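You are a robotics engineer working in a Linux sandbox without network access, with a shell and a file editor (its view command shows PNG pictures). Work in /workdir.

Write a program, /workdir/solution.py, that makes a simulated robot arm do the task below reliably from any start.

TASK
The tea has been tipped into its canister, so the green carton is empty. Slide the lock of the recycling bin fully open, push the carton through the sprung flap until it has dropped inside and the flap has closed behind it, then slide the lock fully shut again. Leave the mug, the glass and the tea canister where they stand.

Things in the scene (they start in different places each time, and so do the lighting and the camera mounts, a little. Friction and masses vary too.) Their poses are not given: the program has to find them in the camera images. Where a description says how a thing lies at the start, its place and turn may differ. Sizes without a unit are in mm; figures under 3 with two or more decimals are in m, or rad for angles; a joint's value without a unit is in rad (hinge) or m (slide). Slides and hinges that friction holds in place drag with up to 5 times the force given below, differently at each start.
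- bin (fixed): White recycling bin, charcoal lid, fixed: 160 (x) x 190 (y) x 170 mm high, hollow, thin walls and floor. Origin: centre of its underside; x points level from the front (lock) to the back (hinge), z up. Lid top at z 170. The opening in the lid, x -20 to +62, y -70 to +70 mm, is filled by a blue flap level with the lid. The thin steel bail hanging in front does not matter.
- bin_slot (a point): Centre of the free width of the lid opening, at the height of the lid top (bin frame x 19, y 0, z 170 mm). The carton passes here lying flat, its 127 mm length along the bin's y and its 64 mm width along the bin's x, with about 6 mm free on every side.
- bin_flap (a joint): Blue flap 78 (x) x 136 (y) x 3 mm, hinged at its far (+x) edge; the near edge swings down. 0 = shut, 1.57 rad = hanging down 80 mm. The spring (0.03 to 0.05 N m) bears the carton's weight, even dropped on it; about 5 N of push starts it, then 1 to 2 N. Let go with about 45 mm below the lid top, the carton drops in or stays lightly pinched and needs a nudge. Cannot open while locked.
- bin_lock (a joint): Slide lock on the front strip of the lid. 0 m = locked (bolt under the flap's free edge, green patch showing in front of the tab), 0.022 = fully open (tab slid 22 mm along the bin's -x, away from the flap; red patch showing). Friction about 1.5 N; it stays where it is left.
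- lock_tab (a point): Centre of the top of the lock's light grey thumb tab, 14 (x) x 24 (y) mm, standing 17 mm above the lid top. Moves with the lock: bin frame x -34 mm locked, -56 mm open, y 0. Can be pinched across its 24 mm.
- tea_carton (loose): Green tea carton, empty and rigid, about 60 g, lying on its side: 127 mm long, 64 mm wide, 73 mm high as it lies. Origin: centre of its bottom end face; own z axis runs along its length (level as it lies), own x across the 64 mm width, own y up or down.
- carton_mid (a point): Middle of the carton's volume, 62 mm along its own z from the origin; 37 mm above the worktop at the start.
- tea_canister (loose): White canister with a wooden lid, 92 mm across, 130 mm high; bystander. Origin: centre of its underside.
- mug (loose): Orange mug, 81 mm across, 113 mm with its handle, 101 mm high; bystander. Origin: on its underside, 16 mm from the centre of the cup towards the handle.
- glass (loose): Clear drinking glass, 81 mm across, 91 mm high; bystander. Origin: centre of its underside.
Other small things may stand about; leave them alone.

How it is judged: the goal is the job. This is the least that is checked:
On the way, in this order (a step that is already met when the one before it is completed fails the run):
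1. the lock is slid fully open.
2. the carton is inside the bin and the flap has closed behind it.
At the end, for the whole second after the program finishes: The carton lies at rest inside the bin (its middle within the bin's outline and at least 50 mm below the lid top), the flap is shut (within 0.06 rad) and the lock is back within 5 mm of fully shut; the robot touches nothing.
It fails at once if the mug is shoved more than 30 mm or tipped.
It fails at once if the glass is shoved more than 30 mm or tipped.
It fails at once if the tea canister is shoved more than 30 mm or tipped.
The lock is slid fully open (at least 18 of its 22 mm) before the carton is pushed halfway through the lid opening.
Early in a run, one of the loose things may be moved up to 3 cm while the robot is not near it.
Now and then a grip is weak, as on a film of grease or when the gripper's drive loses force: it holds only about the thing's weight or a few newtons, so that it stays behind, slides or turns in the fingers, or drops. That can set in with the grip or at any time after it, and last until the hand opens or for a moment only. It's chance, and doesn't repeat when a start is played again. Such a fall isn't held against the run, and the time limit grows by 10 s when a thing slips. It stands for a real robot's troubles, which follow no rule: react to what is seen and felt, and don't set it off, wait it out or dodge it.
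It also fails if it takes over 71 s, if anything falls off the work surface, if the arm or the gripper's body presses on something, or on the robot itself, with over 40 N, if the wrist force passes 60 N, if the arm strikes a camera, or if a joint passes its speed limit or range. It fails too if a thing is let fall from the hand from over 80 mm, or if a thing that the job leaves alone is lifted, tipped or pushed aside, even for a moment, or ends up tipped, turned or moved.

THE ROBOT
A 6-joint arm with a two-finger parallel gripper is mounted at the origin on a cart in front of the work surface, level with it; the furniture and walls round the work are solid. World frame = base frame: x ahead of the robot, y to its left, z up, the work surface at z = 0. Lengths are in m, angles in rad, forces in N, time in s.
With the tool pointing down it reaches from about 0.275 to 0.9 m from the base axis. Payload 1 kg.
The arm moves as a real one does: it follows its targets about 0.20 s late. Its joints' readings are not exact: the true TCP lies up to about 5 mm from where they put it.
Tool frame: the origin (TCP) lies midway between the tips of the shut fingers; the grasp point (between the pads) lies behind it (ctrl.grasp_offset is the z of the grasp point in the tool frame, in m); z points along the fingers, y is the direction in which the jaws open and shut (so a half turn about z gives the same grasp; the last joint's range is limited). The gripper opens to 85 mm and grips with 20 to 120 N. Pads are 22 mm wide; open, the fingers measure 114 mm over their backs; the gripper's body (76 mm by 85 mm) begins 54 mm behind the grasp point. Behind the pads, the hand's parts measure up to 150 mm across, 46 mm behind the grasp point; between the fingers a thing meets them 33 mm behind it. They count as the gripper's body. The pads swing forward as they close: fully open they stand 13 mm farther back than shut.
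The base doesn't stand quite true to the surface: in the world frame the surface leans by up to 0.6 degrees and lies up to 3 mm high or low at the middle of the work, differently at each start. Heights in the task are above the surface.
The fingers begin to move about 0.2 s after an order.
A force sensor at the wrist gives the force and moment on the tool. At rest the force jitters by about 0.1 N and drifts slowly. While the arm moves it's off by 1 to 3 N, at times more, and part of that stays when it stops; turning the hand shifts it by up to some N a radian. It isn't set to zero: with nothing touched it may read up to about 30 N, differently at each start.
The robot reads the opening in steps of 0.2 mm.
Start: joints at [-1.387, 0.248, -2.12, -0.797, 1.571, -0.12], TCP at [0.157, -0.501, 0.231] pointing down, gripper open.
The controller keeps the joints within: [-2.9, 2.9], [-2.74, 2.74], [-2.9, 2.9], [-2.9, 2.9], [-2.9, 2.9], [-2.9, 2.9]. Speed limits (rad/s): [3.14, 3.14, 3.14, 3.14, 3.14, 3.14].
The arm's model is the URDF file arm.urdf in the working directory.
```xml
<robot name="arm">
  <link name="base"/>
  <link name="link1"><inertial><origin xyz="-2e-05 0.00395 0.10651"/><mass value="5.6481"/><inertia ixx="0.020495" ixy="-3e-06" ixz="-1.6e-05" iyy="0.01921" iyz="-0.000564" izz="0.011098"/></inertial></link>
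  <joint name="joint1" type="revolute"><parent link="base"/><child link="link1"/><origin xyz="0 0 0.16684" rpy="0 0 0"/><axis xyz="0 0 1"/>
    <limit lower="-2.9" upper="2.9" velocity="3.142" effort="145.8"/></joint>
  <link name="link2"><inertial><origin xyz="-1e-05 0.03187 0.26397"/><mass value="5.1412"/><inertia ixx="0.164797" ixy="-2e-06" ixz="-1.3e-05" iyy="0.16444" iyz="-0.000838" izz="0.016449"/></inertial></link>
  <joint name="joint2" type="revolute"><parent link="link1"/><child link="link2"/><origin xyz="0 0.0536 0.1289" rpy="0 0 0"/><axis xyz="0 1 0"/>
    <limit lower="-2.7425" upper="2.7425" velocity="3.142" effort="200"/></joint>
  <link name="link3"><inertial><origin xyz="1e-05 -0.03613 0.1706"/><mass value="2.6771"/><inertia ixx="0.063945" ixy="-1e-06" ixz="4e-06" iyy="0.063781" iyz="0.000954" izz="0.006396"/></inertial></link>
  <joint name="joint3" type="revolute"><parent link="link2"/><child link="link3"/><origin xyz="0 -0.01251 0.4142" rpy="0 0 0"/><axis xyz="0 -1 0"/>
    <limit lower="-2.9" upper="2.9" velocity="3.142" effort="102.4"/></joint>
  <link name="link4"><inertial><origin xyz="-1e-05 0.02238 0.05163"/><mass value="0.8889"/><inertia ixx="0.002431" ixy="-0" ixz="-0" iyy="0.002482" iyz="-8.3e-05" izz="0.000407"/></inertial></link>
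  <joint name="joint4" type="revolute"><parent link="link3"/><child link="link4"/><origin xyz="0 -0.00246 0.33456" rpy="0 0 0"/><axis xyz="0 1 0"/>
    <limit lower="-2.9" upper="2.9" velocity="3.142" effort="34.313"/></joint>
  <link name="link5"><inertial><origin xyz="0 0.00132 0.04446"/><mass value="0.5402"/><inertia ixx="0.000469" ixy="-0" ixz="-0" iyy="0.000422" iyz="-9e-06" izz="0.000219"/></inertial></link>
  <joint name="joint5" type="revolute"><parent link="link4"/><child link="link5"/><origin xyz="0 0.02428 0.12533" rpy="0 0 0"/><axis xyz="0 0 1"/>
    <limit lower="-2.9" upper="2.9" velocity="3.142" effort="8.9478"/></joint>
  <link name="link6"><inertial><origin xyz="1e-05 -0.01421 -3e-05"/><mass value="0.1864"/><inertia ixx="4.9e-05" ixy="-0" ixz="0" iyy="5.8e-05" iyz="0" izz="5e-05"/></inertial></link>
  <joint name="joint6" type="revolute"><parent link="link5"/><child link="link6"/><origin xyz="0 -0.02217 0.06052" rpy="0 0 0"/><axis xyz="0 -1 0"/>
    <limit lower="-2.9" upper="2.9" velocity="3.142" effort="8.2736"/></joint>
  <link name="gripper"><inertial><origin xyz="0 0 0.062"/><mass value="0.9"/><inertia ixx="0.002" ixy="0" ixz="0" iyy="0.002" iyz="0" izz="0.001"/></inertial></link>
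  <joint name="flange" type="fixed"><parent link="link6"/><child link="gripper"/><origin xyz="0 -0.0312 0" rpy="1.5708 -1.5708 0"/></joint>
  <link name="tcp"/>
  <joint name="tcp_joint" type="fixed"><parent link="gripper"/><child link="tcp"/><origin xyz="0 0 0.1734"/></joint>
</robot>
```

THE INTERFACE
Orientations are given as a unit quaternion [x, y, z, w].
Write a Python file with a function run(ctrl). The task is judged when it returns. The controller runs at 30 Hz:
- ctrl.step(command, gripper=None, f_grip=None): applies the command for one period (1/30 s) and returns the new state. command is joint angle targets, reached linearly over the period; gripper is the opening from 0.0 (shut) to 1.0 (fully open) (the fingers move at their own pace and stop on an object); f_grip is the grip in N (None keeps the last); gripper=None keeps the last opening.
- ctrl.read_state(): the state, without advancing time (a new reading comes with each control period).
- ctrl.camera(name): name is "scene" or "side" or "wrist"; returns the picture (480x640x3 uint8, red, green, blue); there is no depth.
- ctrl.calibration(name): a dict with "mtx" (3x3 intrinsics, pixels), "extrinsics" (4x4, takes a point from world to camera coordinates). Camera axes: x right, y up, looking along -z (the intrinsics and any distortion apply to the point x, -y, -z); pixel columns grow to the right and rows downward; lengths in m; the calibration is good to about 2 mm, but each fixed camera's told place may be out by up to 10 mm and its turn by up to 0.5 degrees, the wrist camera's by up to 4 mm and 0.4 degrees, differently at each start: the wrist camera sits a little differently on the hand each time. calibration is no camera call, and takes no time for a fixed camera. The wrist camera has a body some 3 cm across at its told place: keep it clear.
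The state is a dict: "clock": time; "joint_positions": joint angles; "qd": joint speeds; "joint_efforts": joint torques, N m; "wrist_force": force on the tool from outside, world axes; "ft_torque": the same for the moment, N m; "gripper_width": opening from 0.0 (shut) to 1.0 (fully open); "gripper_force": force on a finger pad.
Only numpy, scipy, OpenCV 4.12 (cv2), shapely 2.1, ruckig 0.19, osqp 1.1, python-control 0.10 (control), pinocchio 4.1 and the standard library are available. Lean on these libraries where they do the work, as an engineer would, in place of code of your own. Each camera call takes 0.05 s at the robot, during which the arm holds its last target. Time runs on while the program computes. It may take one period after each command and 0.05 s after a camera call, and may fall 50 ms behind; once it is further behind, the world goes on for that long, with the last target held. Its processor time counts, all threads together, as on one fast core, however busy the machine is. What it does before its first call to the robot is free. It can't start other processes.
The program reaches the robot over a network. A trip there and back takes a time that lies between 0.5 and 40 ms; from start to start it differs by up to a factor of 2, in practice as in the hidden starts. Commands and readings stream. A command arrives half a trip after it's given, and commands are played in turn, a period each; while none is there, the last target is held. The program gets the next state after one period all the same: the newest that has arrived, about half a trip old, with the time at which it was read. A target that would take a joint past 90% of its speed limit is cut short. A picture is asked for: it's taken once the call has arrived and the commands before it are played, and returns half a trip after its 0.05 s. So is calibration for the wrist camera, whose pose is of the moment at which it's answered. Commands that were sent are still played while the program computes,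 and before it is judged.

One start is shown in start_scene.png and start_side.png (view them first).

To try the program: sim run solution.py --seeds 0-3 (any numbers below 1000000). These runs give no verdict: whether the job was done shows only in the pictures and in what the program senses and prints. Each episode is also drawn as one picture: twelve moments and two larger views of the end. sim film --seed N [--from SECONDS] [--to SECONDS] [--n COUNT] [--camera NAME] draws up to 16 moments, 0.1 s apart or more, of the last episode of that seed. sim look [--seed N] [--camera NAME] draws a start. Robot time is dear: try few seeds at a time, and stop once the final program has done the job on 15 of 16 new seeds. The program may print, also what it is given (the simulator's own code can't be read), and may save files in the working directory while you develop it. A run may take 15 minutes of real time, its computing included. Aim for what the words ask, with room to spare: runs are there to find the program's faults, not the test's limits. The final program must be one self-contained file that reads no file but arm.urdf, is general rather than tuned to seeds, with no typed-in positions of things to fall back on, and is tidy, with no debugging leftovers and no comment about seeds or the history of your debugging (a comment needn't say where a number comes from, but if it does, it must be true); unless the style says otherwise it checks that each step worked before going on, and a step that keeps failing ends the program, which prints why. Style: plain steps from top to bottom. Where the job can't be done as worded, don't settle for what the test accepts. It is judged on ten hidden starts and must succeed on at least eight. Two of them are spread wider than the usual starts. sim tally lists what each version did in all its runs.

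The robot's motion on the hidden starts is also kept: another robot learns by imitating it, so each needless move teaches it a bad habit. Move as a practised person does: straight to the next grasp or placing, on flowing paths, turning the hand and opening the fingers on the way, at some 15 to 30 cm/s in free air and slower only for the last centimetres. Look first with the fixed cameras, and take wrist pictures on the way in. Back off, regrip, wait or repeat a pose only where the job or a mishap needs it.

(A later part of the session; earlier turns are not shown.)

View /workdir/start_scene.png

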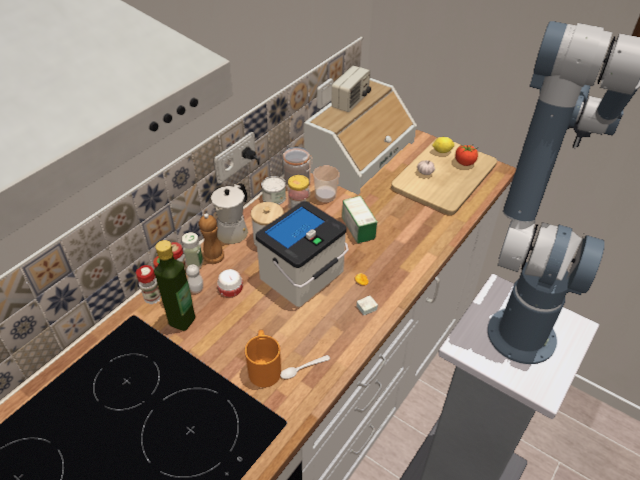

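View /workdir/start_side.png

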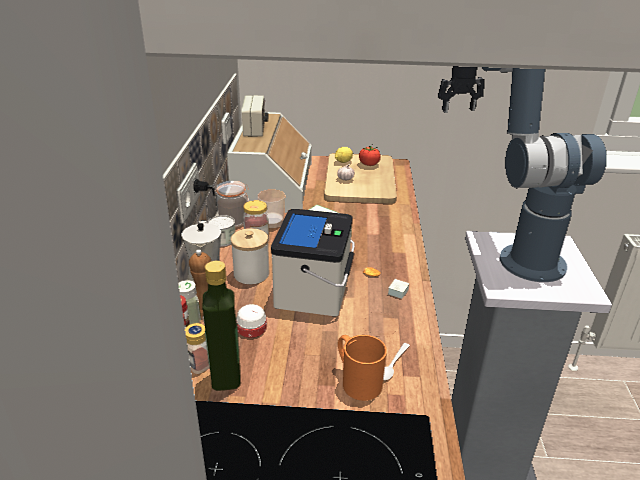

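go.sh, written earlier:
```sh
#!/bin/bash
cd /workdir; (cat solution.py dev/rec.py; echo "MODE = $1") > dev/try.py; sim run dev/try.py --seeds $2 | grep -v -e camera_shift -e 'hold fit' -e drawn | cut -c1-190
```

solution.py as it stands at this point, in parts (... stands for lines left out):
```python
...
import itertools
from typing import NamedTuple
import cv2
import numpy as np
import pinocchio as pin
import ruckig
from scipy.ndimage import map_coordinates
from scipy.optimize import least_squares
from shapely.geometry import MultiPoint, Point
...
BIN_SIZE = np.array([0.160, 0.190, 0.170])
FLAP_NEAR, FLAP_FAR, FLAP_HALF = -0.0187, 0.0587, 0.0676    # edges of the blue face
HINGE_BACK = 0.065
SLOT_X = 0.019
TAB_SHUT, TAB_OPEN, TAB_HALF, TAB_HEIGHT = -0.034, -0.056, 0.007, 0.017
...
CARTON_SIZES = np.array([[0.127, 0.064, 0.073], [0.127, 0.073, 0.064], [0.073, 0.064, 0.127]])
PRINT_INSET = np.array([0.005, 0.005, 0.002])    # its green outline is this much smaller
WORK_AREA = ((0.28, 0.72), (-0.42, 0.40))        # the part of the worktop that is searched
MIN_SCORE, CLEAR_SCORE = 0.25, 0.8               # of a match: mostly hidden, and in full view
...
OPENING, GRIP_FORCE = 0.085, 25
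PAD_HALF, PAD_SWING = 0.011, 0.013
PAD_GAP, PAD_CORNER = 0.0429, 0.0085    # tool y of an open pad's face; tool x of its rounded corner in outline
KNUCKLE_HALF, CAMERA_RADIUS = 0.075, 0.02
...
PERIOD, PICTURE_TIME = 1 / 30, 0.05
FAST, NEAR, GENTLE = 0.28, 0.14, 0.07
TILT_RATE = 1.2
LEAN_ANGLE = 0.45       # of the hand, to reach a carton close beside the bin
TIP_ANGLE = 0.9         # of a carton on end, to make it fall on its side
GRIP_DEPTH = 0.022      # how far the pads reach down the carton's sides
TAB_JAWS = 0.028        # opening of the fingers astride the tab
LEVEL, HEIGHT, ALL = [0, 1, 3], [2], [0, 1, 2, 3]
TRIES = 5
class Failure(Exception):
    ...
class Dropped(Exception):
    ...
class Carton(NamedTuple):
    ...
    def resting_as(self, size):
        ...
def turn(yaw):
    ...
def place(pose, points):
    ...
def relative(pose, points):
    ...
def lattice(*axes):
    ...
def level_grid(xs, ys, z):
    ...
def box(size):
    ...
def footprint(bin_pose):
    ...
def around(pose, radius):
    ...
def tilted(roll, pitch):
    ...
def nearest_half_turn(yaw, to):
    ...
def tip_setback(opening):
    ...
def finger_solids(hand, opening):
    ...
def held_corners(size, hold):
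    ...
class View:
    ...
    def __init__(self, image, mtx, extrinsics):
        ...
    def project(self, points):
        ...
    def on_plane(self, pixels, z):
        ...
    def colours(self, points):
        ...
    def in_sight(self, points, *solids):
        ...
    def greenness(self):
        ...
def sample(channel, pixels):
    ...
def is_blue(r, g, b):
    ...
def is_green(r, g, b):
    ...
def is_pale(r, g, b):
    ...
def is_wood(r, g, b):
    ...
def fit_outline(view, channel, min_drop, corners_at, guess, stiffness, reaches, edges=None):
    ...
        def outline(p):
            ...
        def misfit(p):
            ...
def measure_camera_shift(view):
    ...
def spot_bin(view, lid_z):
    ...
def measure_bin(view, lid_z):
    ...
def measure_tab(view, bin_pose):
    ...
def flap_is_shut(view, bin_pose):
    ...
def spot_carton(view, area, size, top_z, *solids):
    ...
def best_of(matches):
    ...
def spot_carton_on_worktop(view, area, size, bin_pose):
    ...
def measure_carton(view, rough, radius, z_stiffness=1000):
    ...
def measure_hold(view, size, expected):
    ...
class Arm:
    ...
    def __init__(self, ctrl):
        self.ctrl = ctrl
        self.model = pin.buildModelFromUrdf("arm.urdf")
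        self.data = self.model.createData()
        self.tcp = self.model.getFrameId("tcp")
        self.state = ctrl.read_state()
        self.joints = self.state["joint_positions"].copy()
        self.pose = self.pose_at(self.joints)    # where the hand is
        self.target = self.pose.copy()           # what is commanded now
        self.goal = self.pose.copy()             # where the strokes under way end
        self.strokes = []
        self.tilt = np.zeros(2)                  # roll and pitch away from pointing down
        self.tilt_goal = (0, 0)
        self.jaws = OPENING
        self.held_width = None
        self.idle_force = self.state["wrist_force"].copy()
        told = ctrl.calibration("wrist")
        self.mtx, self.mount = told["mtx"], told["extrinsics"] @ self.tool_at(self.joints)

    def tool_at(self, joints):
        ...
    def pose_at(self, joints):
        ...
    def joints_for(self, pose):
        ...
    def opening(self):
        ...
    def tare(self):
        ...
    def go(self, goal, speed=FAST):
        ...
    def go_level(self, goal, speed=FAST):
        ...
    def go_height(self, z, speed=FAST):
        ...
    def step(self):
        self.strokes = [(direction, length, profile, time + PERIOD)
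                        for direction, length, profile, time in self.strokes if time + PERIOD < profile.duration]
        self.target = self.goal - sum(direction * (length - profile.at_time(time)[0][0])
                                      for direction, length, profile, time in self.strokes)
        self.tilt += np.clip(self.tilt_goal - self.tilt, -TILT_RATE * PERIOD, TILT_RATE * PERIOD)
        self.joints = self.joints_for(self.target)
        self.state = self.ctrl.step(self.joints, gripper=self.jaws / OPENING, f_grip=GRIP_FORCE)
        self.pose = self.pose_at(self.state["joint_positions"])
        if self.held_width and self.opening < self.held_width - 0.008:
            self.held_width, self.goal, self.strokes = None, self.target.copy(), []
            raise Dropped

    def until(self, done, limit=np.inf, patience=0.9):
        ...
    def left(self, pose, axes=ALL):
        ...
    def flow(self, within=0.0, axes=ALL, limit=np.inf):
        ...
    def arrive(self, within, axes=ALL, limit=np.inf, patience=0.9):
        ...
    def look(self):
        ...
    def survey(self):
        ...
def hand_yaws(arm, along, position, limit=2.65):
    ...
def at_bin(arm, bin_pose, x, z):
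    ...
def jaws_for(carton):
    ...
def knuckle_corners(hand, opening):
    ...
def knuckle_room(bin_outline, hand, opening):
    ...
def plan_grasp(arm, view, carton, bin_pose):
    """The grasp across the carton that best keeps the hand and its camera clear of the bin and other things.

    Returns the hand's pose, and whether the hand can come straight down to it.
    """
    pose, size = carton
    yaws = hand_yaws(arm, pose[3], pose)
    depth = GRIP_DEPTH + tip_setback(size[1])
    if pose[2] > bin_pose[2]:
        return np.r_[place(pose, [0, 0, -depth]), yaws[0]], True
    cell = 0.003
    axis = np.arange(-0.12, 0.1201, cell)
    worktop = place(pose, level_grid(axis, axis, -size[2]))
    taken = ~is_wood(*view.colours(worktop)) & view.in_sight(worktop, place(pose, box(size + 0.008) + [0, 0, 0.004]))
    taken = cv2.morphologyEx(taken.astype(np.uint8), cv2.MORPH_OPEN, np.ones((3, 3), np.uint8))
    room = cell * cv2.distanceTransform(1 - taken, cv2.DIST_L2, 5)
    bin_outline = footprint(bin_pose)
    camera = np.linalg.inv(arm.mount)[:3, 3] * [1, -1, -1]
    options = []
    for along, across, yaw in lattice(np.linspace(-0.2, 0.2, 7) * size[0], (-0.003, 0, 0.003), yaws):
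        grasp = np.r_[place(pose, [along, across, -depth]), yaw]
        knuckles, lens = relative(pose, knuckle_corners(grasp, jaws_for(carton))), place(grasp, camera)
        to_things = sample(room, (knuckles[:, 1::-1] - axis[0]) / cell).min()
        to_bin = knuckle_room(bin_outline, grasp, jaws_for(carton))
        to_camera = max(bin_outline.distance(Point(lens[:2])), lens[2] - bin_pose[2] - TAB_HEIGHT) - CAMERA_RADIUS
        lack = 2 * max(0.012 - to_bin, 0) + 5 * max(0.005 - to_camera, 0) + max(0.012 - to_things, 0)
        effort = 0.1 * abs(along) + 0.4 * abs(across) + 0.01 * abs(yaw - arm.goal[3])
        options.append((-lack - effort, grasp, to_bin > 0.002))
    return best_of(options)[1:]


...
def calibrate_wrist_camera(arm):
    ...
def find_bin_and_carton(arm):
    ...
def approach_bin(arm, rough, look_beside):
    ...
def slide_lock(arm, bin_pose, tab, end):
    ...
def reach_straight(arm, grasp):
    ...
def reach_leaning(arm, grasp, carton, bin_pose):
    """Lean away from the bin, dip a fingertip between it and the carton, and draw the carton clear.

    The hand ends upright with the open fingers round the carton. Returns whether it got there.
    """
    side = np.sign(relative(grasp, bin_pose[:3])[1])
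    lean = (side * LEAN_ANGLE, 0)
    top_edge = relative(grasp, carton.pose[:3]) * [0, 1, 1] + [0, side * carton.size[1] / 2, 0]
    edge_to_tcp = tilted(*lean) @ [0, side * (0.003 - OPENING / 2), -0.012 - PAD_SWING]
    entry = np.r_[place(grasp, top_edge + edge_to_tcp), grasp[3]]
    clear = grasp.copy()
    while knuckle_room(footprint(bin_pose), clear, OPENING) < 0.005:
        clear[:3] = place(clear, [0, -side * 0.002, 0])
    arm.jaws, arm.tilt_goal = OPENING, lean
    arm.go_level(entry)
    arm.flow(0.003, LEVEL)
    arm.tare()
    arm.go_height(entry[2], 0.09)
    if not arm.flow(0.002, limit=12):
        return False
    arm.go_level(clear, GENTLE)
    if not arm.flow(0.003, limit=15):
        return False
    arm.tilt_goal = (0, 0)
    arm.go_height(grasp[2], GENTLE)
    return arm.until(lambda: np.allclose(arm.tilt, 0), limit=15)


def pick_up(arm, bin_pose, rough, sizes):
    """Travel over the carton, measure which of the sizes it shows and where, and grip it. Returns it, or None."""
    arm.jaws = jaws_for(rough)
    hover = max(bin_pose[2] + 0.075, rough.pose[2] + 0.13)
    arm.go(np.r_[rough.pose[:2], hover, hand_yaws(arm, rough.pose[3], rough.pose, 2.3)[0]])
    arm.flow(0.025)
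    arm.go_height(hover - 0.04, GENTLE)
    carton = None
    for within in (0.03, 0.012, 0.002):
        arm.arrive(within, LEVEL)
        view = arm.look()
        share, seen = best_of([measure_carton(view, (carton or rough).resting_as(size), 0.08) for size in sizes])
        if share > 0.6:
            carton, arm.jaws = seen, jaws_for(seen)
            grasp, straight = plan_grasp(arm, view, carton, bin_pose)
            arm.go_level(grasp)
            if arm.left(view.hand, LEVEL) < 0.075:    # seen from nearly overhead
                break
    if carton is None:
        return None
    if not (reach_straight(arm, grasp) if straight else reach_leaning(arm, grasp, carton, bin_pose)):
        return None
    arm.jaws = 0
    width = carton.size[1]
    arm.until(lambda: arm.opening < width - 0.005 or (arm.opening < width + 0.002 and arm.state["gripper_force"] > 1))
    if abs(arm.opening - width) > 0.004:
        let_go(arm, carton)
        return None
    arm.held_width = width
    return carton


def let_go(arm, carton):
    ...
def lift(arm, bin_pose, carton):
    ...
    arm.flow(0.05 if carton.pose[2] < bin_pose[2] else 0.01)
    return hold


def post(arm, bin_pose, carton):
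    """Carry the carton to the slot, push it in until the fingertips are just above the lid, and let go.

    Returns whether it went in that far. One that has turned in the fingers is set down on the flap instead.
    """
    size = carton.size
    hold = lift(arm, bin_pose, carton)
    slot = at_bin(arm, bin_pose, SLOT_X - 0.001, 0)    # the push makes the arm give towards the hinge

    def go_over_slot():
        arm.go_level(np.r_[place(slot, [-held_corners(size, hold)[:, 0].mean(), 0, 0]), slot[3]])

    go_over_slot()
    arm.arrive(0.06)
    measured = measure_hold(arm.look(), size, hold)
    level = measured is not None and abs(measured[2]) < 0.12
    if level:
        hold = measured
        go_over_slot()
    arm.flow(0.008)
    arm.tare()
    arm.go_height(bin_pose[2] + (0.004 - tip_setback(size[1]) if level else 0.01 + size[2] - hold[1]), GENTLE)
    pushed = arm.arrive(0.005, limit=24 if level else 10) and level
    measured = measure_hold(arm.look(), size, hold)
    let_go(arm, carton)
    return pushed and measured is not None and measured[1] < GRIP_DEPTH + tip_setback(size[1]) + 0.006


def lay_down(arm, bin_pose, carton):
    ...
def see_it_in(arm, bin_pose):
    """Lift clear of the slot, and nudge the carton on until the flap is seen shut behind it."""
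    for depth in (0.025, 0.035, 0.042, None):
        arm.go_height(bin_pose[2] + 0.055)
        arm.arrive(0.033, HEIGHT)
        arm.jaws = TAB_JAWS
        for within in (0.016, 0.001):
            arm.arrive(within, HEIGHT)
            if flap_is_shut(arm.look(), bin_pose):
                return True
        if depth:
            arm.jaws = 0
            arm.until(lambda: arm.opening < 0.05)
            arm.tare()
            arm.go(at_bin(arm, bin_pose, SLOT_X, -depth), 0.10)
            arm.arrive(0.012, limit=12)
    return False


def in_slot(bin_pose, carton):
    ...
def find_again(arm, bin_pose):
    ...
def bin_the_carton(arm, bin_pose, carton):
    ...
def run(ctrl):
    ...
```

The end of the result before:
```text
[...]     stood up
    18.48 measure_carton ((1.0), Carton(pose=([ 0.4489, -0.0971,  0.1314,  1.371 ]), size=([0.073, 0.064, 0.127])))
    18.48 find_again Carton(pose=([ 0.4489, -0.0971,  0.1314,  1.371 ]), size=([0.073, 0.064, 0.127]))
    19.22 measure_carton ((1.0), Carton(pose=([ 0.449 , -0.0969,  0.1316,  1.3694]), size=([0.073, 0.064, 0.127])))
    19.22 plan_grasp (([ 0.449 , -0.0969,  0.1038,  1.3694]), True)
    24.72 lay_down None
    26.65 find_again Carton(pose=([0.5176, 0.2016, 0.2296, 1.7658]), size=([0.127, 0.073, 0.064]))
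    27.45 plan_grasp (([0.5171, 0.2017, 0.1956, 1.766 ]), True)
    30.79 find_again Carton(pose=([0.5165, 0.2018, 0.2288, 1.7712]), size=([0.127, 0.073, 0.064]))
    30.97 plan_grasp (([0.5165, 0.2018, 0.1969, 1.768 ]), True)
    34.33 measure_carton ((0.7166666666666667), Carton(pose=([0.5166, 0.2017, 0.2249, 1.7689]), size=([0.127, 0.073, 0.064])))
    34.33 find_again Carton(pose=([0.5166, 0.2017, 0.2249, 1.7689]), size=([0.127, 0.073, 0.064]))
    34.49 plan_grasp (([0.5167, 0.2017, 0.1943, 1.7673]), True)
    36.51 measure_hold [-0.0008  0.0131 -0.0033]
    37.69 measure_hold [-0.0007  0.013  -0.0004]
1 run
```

```bash
cd /workdir && sim film --seed 16 --from 22 --to 37.7 --n 16; sim film --seed 49 --from 8 --to 15 --n 16; cat dev/rec.py
```

```text
picture: /workdir/pics/part_4_16.png
picture: /workdir/pics/part_5_49.png


_run = run
def run(ctrl):
    import pickle, time, traceback
    np.set_printoptions(precision=4, suppress=True, linewidth=160)
    log, pics = [], []
    A = Arm(ctrl); st = dict(t0=None, fired=None)
    def mishap(s, g):
        if MODE in (None, 'upright'): return g
        p = A.pose_at(s['joint_positions']); t = s['clock']
        if st['t0'] is None and s['gripper_force'] > 20 and s['gripper_width'] > .6: st['t0'], st['p0'] = t, p
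        if st['t0'] is not None and st['fired'] is None:
            st['zmax'] = max(st.get('zmax', 0), p[2]); d = np.linalg.norm(p[:2] - st['p0'][:2])
            if {'stay': True, 'lift': p[2] > .11, 'carry': d > .01, 'late': d > .09, 'slot': p[2] < st['zmax'] - .002 and st['zmax'] > .2,
                'edge': abs(relative(st['bin'], p[:3])[1]) < EDGE and p[2] > .2, 'push': p[2] < st['zmax'] - .008 and st['zmax'] > .2}[MODE]:
                st['fired'] = t; print('%5.2f forced slip' % t, MODE)
        if st['fired'] is not None and g == 0 and t < st['fired'] + {'stay': .7, 'push': 2}.get(MODE, .3): return .78
        return g
    class C:
        grasp_offset = ctrl.grasp_offset
        read_state = staticmethod(ctrl.read_state); calibration = staticmethod(ctrl.calibration); camera = staticmethod(ctrl.camera)
        def step(self, q, gripper=None, f_grip=None):
            gripper = mishap(ctrl.read_state(), gripper)
            s = ctrl.step(q, gripper=gripper, f_grip=f_grip); log.append((q, gripper, s)); return s
    init = View.__init__
    def spy(self, image, mtx, extrinsics):
        init(self, image, mtx, extrinsics); pics.append((ctrl.read_state(), image, mtx, extrinsics.copy()))
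    View.__init__ = spy
    def trace(name):
        fn = globals()[name]
        def w(*a, **k):
            r = fn(*a, **k)
            if name == 'measure_bin': st['bin'] = r
            if name != 'measure_carton' or r[0] > .7: print('%5.2f' % ctrl.read_state()['clock'], name, str(r).replace('array', '').replace('np.float64', '').replace('\n', ' '))
            return r
        globals()[name] = w
    for n in 'measure_camera_shift find_bin_and_carton measure_bin measure_tab measure_carton plan_grasp measure_hold flap_is_shut post spot_carton_on_worktop reach_leaning lay_down find_again'.split(): trace(n)
    real_post = post
    def stand_up(arm, b, c):
        globals()['post'] = real_post
        hold = np.r_[relative(arm.goal, c.pose[:3])[[0, 2]], 0]; side = -1
        low = (held_corners(c.size, hold) @ tilted(0, side * 1.25).T)[:, 2].min()
        arm.go_height(.16); arm.flow(); arm.go_level(np.array([.45, -.08, 0, 1.4])); arm.flow(); arm.tilt_goal = (0, side * 1.25); arm.until(lambda: False, patience=1.3)
        arm.go_height(c.pose[2] - .073 - low + .003, GENTLE); arm.arrive(.002); let_go(arm, c)
        arm.go_height(.25); arm.flow(); print('stood up'); return False
    if MODE == 'upright': globals()['post'] = stand_up
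    fo = fit_outline
    def fo2(*a, **k):
        r = fo(*a, **k)
        if len(r[0]) == 3: print('      hold fit', r[0], round(r[1], 2), 'expected', a[4])
        return r
    globals()['fit_outline'] = fo2
    try: _run(C())
    except Exception: print(traceback.format_exc())
    f = 'data/r_%d.pkl' % (time.time_ns() // 10**6 % 10**8); pickle.dump((log, pics), open(f, 'wb')); print(f)

EDGE = .165
```

View /workdir/pics/part_4_16.png

View /workdir/pics/part_5_49.png

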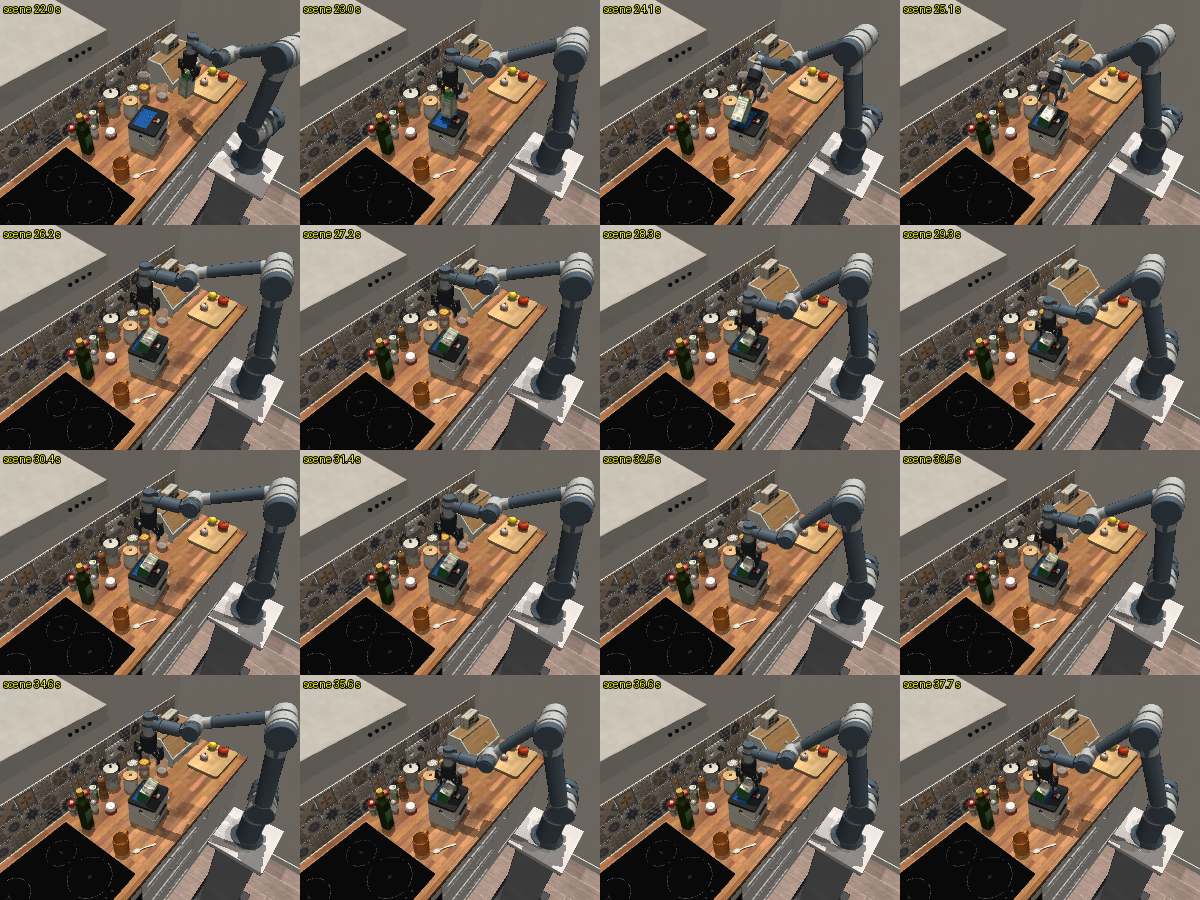

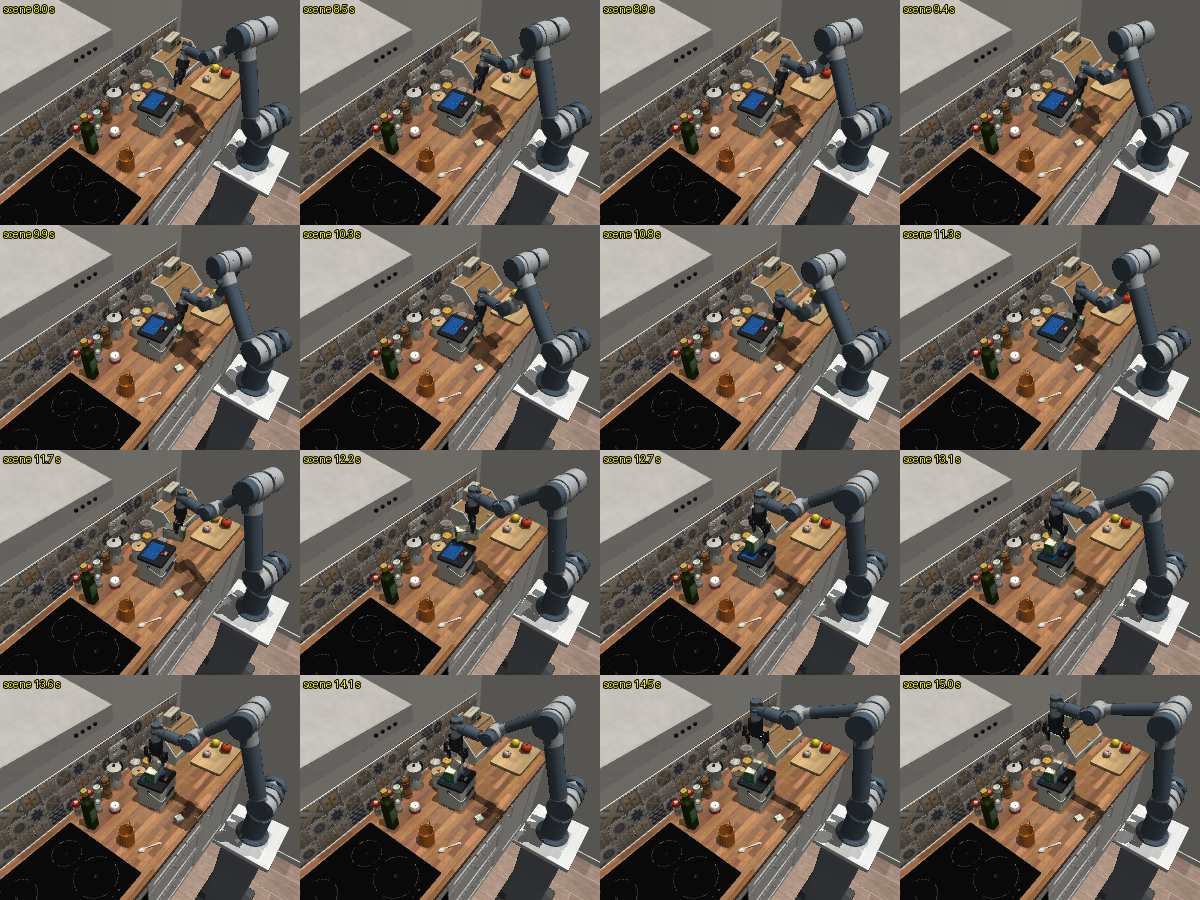

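```bash
cd /workdir && cat dev/plot.py; ls -t data | head -3; sim film --seed 16 --from 24.5 --to 37.7 --n 16 --camera wrist; python3 dev/plot.py data/r_22655852.pkl
```

```text
import sys,pickle,numpy as np,cv2,matplotlib;matplotlib.use('Agg');import matplotlib.pyplot as plt
sys.path.insert(0,'dev');from explore import fk
fs=sys.argv[1:];fig,ax=plt.subplots(4,len(fs),figsize=(max(12,6.5*len(fs)),12),squeeze=False,sharex='col');rows=[]
for k,f in enumerate(fs):
    log,pics=pickle.load(open(f,'rb'));t=np.array([s['clock'] for _,_,s in log]);P=np.array([fk(s['joint_positions'])[:3,3] for _,_,s in log]);C=np.array([fk(q)[:3,3] for q,_,s in log])
    ax[0,k].plot(t,P);ax[0,k].plot(t,C,':');ax[1,k].plot(t[1:],np.linalg.norm(np.diff(P,axis=0),axis=1)/np.diff(t))
    F=np.array([s['wrist_force'] for _,_,s in log]);ax[2,k].plot(t,F-F[0]);ax[3,k].plot(t,[s['gripper_width']*85 for _,_,s in log]);ax[3,k].plot(t,[s['gripper_force'] for _,_,s in log])
    for p in pics: ax[1,k].axvline(p[0]['clock'],c='r',lw=.5)
    for a in ax[:,k]:a.grid()
    for p in pics[2:]:
        im=cv2.resize(p[1],(384,288),interpolation=cv2.INTER_AREA);cv2.putText(im,'%d %.1f'%(k,p[0]['clock']),(2,18),0,.6,(255,0,255),2);rows.append(im)
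plt.tight_layout();plt.savefig('pics/plot.png',dpi=95)
rows+=[rows[0]*0]*(-len(rows)%5);cv2.imwrite('pics/views.png',np.vstack([np.hstack(rows[i:i+5]) for i in range(0,len(rows),5)])[...,::-1])
r_22655852.pkl
r_22630467.pkl
r_22494392.pkl
picture: /workdir/pics/part_6_16.png
```

View /workdir/pics/part_6_16.png

View /workdir/pics/plot.png

View /workdir/pics/views.png

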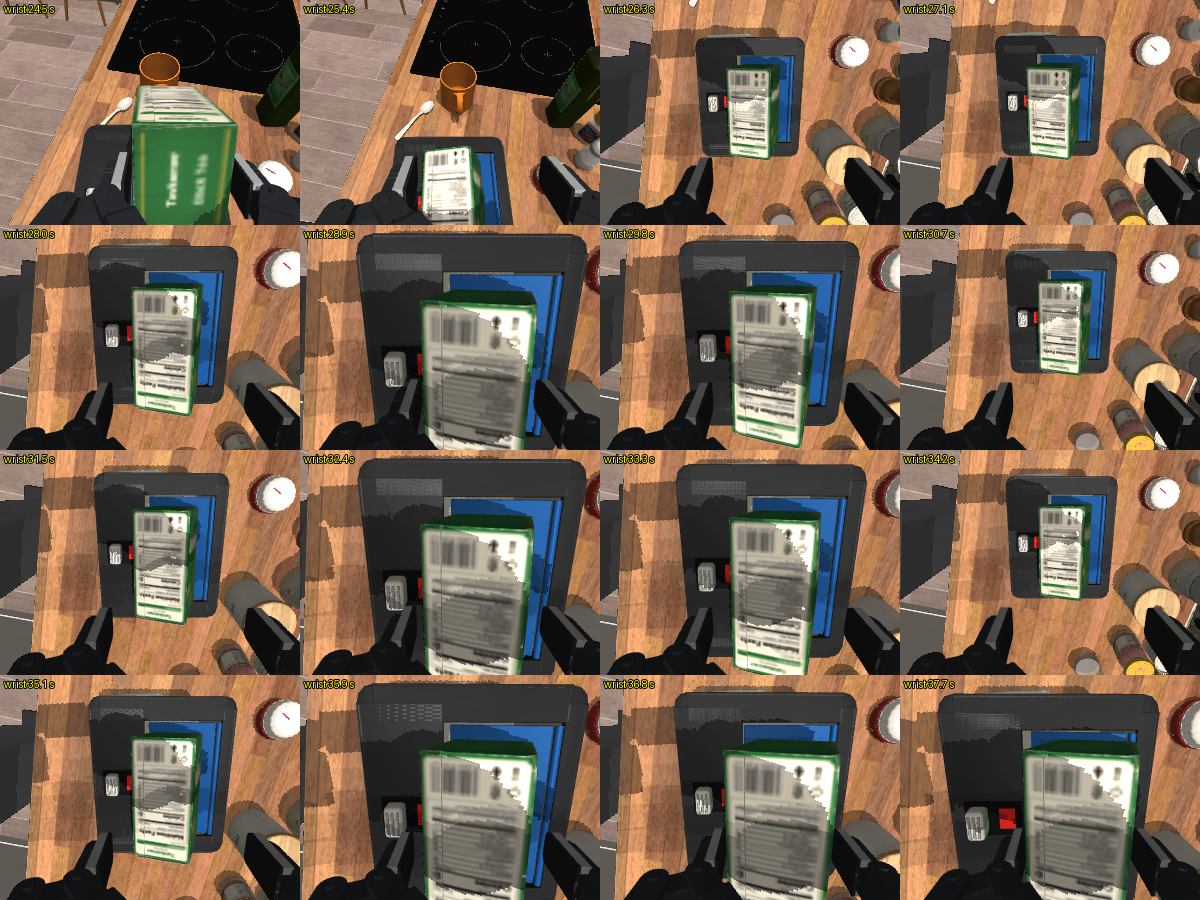

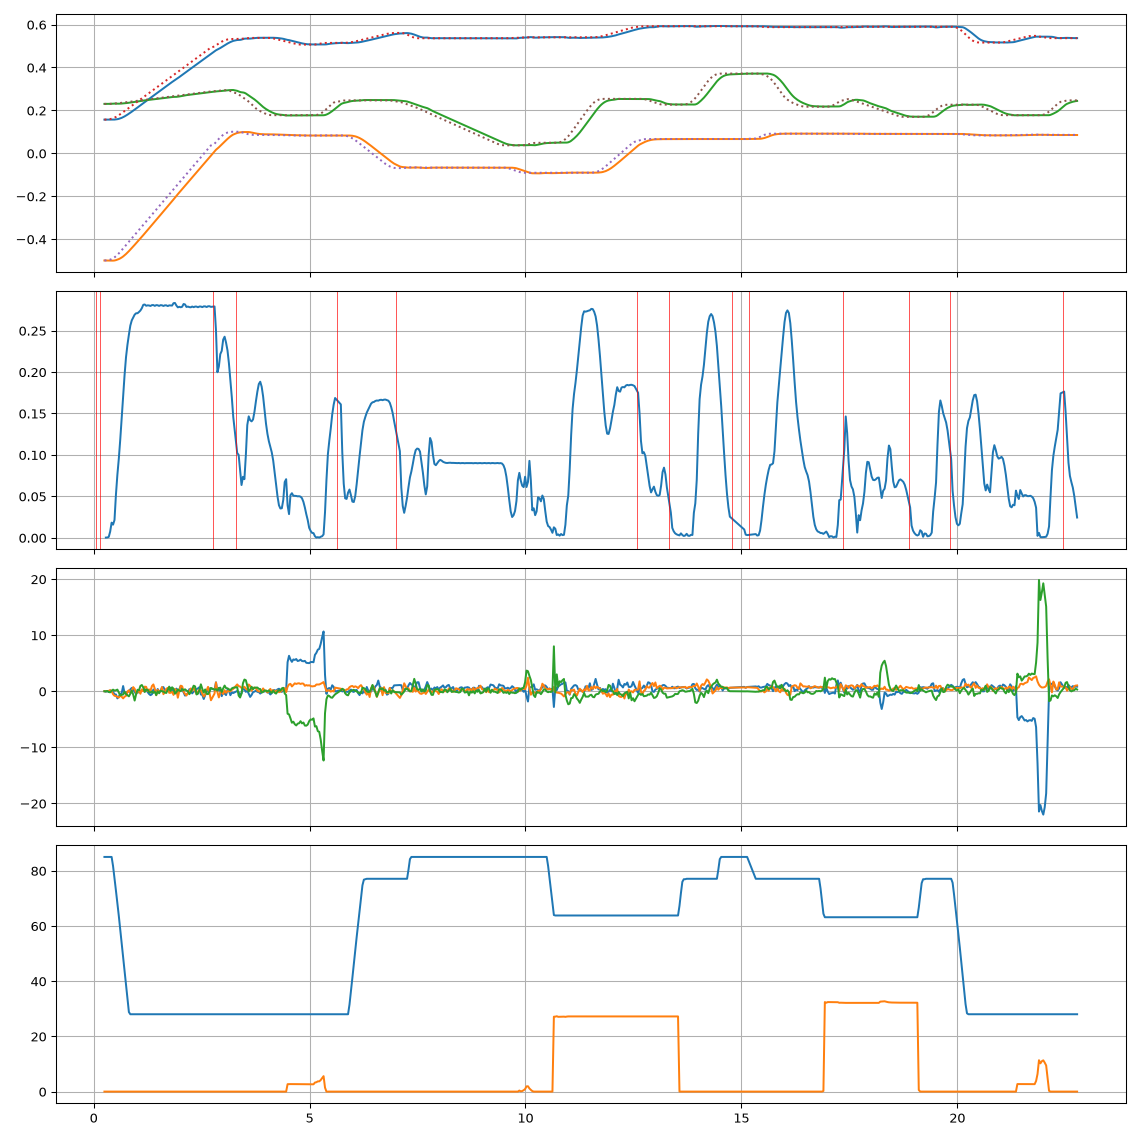

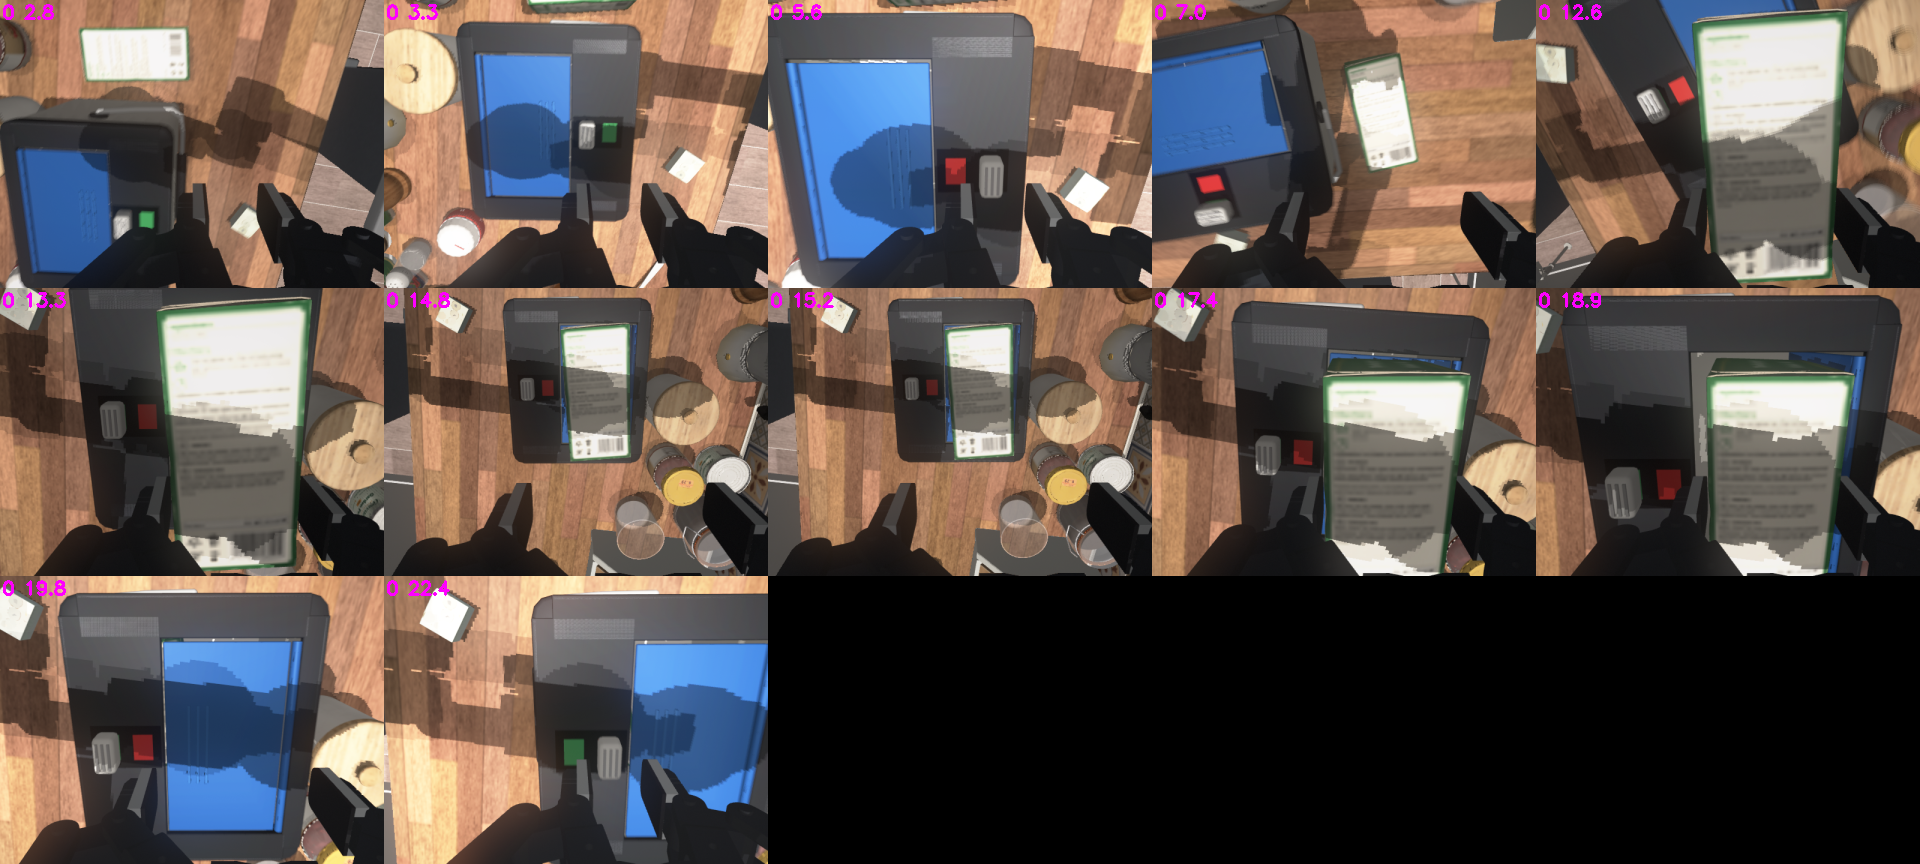

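```bash
cd /workdir && cp solution.py dev/before_felt.py && python3 - <<'E'
s=open('solution.py').read()
def rep(a,b):
    global s
    assert s.count(a)==1,a
    s=s.replace(a,b)
rep("""        self.held_width = None
        self.idle""","""        self.jaws_still = True
        self.held_width = None
        self.idle""")
rep("""        self.state = self.ctrl.step(self.joints, gripper=self.jaws / OPENING, f_grip=GRIP_FORCE)
""","""        last_clock, last_opening = self.state["clock"], self.opening
        self.state = self.ctrl.step(self.joints, gripper=self.jaws / OPENING, f_grip=GRIP_FORCE)
        self.jaws_still = abs(self.opening - last_opening) < 0.03 * (self.state["clock"] - last_clock)
""")
rep("""    if pose[2] > bin_pose[2]:
        return np.r_[place(pose, [0, 0, -depth]), yaws[0]], True
""","""    if pose[2] > bin_pose[2]:    # on the flap it may lie cocked, and higher than it seems
        return np.r_[place(pose, [0, 0, 0.006 - depth]), yaws[0]], True
""")
rep("""        lack = 2 * max(0.012 - to_bin, 0) + 5 * max(0.005 - to_camera, 0) + max(0.012 - to_things, 0)
        effort = 0.1 * abs(along) + 0.4 * abs(across) + 0.01 * abs(yaw - arm.goal[3])
        options.append((-lack - effort, grasp, to_bin > 0.002))
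""","""        straight = to_bin > 0.002
        lack = 5 * max(0.005 - to_camera, 0) + max(0.012 - to_things, 0)
        lack += 2 * max(0.012 - to_bin, 0) if straight else 0.025
        effort = 0.1 * abs(along) + 0.4 * abs(across) + 0.01 * abs(yaw - arm.goal[3])
        options.append((-lack - effort, grasp, straight))
""")
rep("""    arm.flow(0.003, LEVEL)
    arm.tare()
    arm.go_height(entry[2], 0.09)
    if not arm.flow(0.002, limit=12):
        return False
""","""    if not reach_straight(arm, entry):
        return False
""")
rep("""    arm.jaws = 0
    width = carton.size[1]
    arm.until(lambda: arm.opening < width - 0.005 or (arm.opening < width + 0.002 and arm.state["gripper_force"] > 1))
    if abs(arm.opening - width) > 0.004:
        let_go(arm, carton)
        return None
    arm.held_width = width
    return carton
""","""    return grip(arm, carton)


def grip(arm, carton):
    \"\"\"Shut the fingers. Returns the carton, on the face that the felt width tells of, or None after a miss.\"\"\"
    start, arm.jaws = arm.opening, 0
    arm.until(lambda: arm.opening < start - 0.003)
    arm.until(lambda: arm.opening < 0.058 or (arm.jaws_still and arm.state["gripper_force"] > 1))
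    for size in CARTON_SIZES:
        if size[0] == carton.size[0] and abs(arm.opening - size[1]) < 0.004:
            arm.held_width = size[1]
            return carton.resting_as(size)
    let_go(arm, carton)
    return None
""")
rep("""    Returns whether it went in that far. One that has turned in the fingers is set down on the flap instead.
    \"\"\"
    size = carton.size
""","""    Returns whether it went in that far. One that sits badly in the fingers is set down on the flap instead.
    \"\"\"
    size = carton.size
    deepest = GRIP_DEPTH + tip_setback(size[1]) + 0.009
""")
rep("""    level = measured is not None and abs(measured[2]) < 0.12
    if level:
""","""    sits_well = measured is not None and abs(measured[2]) < 0.12 and measured[1] < deepest
    if sits_well:
""")
rep("""    arm.go_height(bin_pose[2] + (0.004 - tip_setback(size[1]) if level else 0.01 + size[2] - hold[1]), GENTLE)
    pushed = arm.arrive(0.005, limit=24 if level else 10) and level
""","""    arm.go_height(bin_pose[2] + (0.004 - tip_setback(size[1]) if sits_well else 0.01 + size[2] - hold[1]), GENTLE)
    pushed = arm.arrive(0.005, limit=24 if sits_well else 10) and sits_well
""")
rep("measured[1] < GRIP_DEPTH + tip_setback(size[1]) + 0.006","measured[1] < deepest")
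open('solution.py','w').write(s)
E
sed -i "s/reach_leaning lay_down/reach_straight grip reach_leaning lay_down/" dev/rec.py
dev/go.sh None 49,1006; dev/go.sh "'upright'" 16
```

```text
seed 49: ran (18.24 s, 0.05 s of it while the program computed)
  peaks (forces smoothed over 0.04 s; joint_speed as a share of its limit): {'wrist_N': 28.39, 'joint_speed': 0.63}
  printed:
     0.11 spot_carton_on_worktop (np.float32(0.47884756), Carton(pose=([ 0.555 , -0.07  ,  0.073 ,  0.1745]), size=([0.127, 0.064, 0.073])))
     0.11 find_bin_and_carton (([0.5665, 0.1047, 0.17  , 0.1236]), np.float32(0.47884756), Carton(pose=([ 0.555 , -0.07  ,  0.073 ,  0.1745]), size=([0.127, 0.064, 0.073])))
     3.18 measure_bin [0.5714 0.0896 0.1715 0.1109]
     5.53 measure_tab -0.057499999999999996
     5.53 spot_carton_on_worktop (np.float32(1.0279543), Carton(pose=([ 0.5614, -0.0704,  0.0745,  0.1745]), size=([0.127, 0.064, 0.073])))
     6.85 measure_carton ((0.8), Carton(pose=([ 0.5619, -0.0698,  0.0761,  0.1728]), size=([0.127, 0.064, 0.073])))
     6.90 plan_grasp (([ 0.5619, -0.0698,  0.0482,  0.1728]), False)
     8.27 reach_straight True
     9.13 reach_leaning True
     9.53 grip Carton(pose=([ 0.5619, -0.0698,  0.0761,  0.1728]), size=([0.127, 0.064, 0.073]))
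    11.45 measure_hold [-0.0014  0.021  -0.0554]
    13.04 measure_hold [ 0.0006  0.0222 -0.0266]
    13.31 post True
    13.99 flap_is_shut True
    16.61 measure_tab -0.035999999999999976
    Done: the carton is in the bin, and the bin is locked.
    data/r_22958539.pkl
seed 1006: ran (18.47 s, 0.1 s of it while the program computed)
  peaks (forces smoothed over 0.04 s; joint_speed as a share of its limit): {'wrist_N': 21.07, 'joint_speed': 0.64}
  printed:
     0.16 spot_carton_on_worktop (np.float32(0.1948083), Carton(pose=([ 0.58  , -0.09  ,  0.073 ,  2.9671]), size=([0.127, 0.064, 0.073])))
     0.16 find_bin_and_carton (([ 0.5675,  0.0762,  0.17  , -0.2426]), 0.25, Carton(pose=([ 0.6577, -0.048 ,  0.073 , -1.2669]), size=([0.127, 0.064, 0.073])))
     3.17 measure_bin [ 0.5715  0.0661  0.1705 -0.2486]
     5.45 measure_tab -0.056499999999999995
     5.45 spot_carton_on_worktop (np.float32(1.0933993), Carton(pose=([ 0.5665, -0.0889,  0.0735,  2.9671]), size=([0.127, 0.064, 0.073])))
     6.81 measure_carton ((0.975), Carton(pose=([ 0.5688, -0.0835,  0.0739,  2.8974]), size=([0.127, 0.064, 0.073])))
     6.81 plan_grasp (([ 0.5688, -0.0835,  0.046 , -0.2442]), False)
     8.22 reach_straight True
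     9.26 reach_leaning True
     9.66 grip Carton(pose=([ 0.5688, -0.0835,  0.0739,  2.8974]), size=([0.127, 0.064, 0.073]))
    11.61 measure_hold [-0.0004  0.0247 -0.0484]
    13.16 measure_hold [ 0.0002  0.0253 -0.0384]
    13.43 post True
    14.12 flap_is_shut True
    16.80 measure_tab -0.033499999999999974
    Done: the carton is in the bin, and the bin is locked.
    data/r_22946606.pkl
2 run
seed 16: ran (36.18 s, 0.7 s of it while the program computed)
  peaks (forces smoothed over 0.04 s; joint_speed as a share of its limit): {'wrist_N': 19.66, 'joint_speed': 0.6}
  printed:
     0.17 spot_carton_on_worktop (np.float32(1.1660389), Carton(pose=([ 0.52  , -0.1   ,  0.073 ,  1.3963]), size=([0.127, 0.064, 0.073])))
     0.17 find_bin_and_carton (([0.5054, 0.2232, 0.17  , 0.2064]), np.float32(1.1660389), Carton(pose=([ 0.52  , -0.1   ,  0.073 ,  1.3963]), size=([0.127, 0.064, 0.073])))
     3.45 measure_bin [0.5123 0.2058 0.1723 0.1927]
     5.77 measure_tab -0.055999999999999994
     7.33 measure_carton ((1.0), Carton(pose=([ 0.5221, -0.1433,  0.0795,  1.3814]), size=([0.127, 0.064, 0.073])))
     7.33 plan_grasp (([ 0.5221, -0.1433,  0.0516, -1.7602]), True)
     8.86 reach_straight True
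     9.22 grip Carton(pose=([ 0.5221, -0.1433,  0.0795,  1.3814]), size=([0.127, 0.064, 0.073]))
    stood up
    18.57 measure_carton ((1.0), Carton(pose=([ 0.4487, -0.0973,  0.1313,  1.3682]), size=([0.073, 0.064, 0.127])))
    18.57 find_again Carton(pose=([ 0.4487, -0.0973,  0.1313,  1.3682]), size=([0.073, 0.064, 0.127]))
    19.30 measure_carton ((1.0), Carton(pose=([ 0.4488, -0.0971,  0.1315,  1.3651]), size=([0.073, 0.064, 0.127])))
    19.30 plan_grasp (([ 0.4488, -0.0971,  0.1037,  1.3651]), True)
    20.43 reach_straight True
    20.80 grip Carton(pose=([ 0.4488, -0.0971,  0.1315,  1.3651]), size=([0.073, 0.064, 0.127]))
    24.83 lay_down None
    26.89 spot_carton_on_worktop (np.float32(0.0048309863), Carton(pose=([0.72  , 0.4019, 0.0753, 1.5708]), size=([0.127, 0.064, 0.073])))
    26.99 spot_carton_on_worktop (np.float32(1.0463829e-15), Carton(pose=([0.675 , 0.4019, 0.0663, 2.2689]), size=([0.127, 0.073, 0.064])))
    27.04 spot_carton_on_worktop (np.float32(1.0858519e-15), Carton(pose=([0.69  , 0.3719, 0.1293, 2.4435]), size=([0.073, 0.064, 0.127])))
    27.04 find_again None
    28.02 flap_is_shut False
    28.44 flap_is_shut False
    29.02 flap_is_shut False
    29.85 flap_is_shut False
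    31.80 flap_is_shut True
    34.55 measure_tab -0.032999999999999974
    Done: the carton is in the bin, and the bin is locked.
    data/r_23058928.pkl
1 run
```

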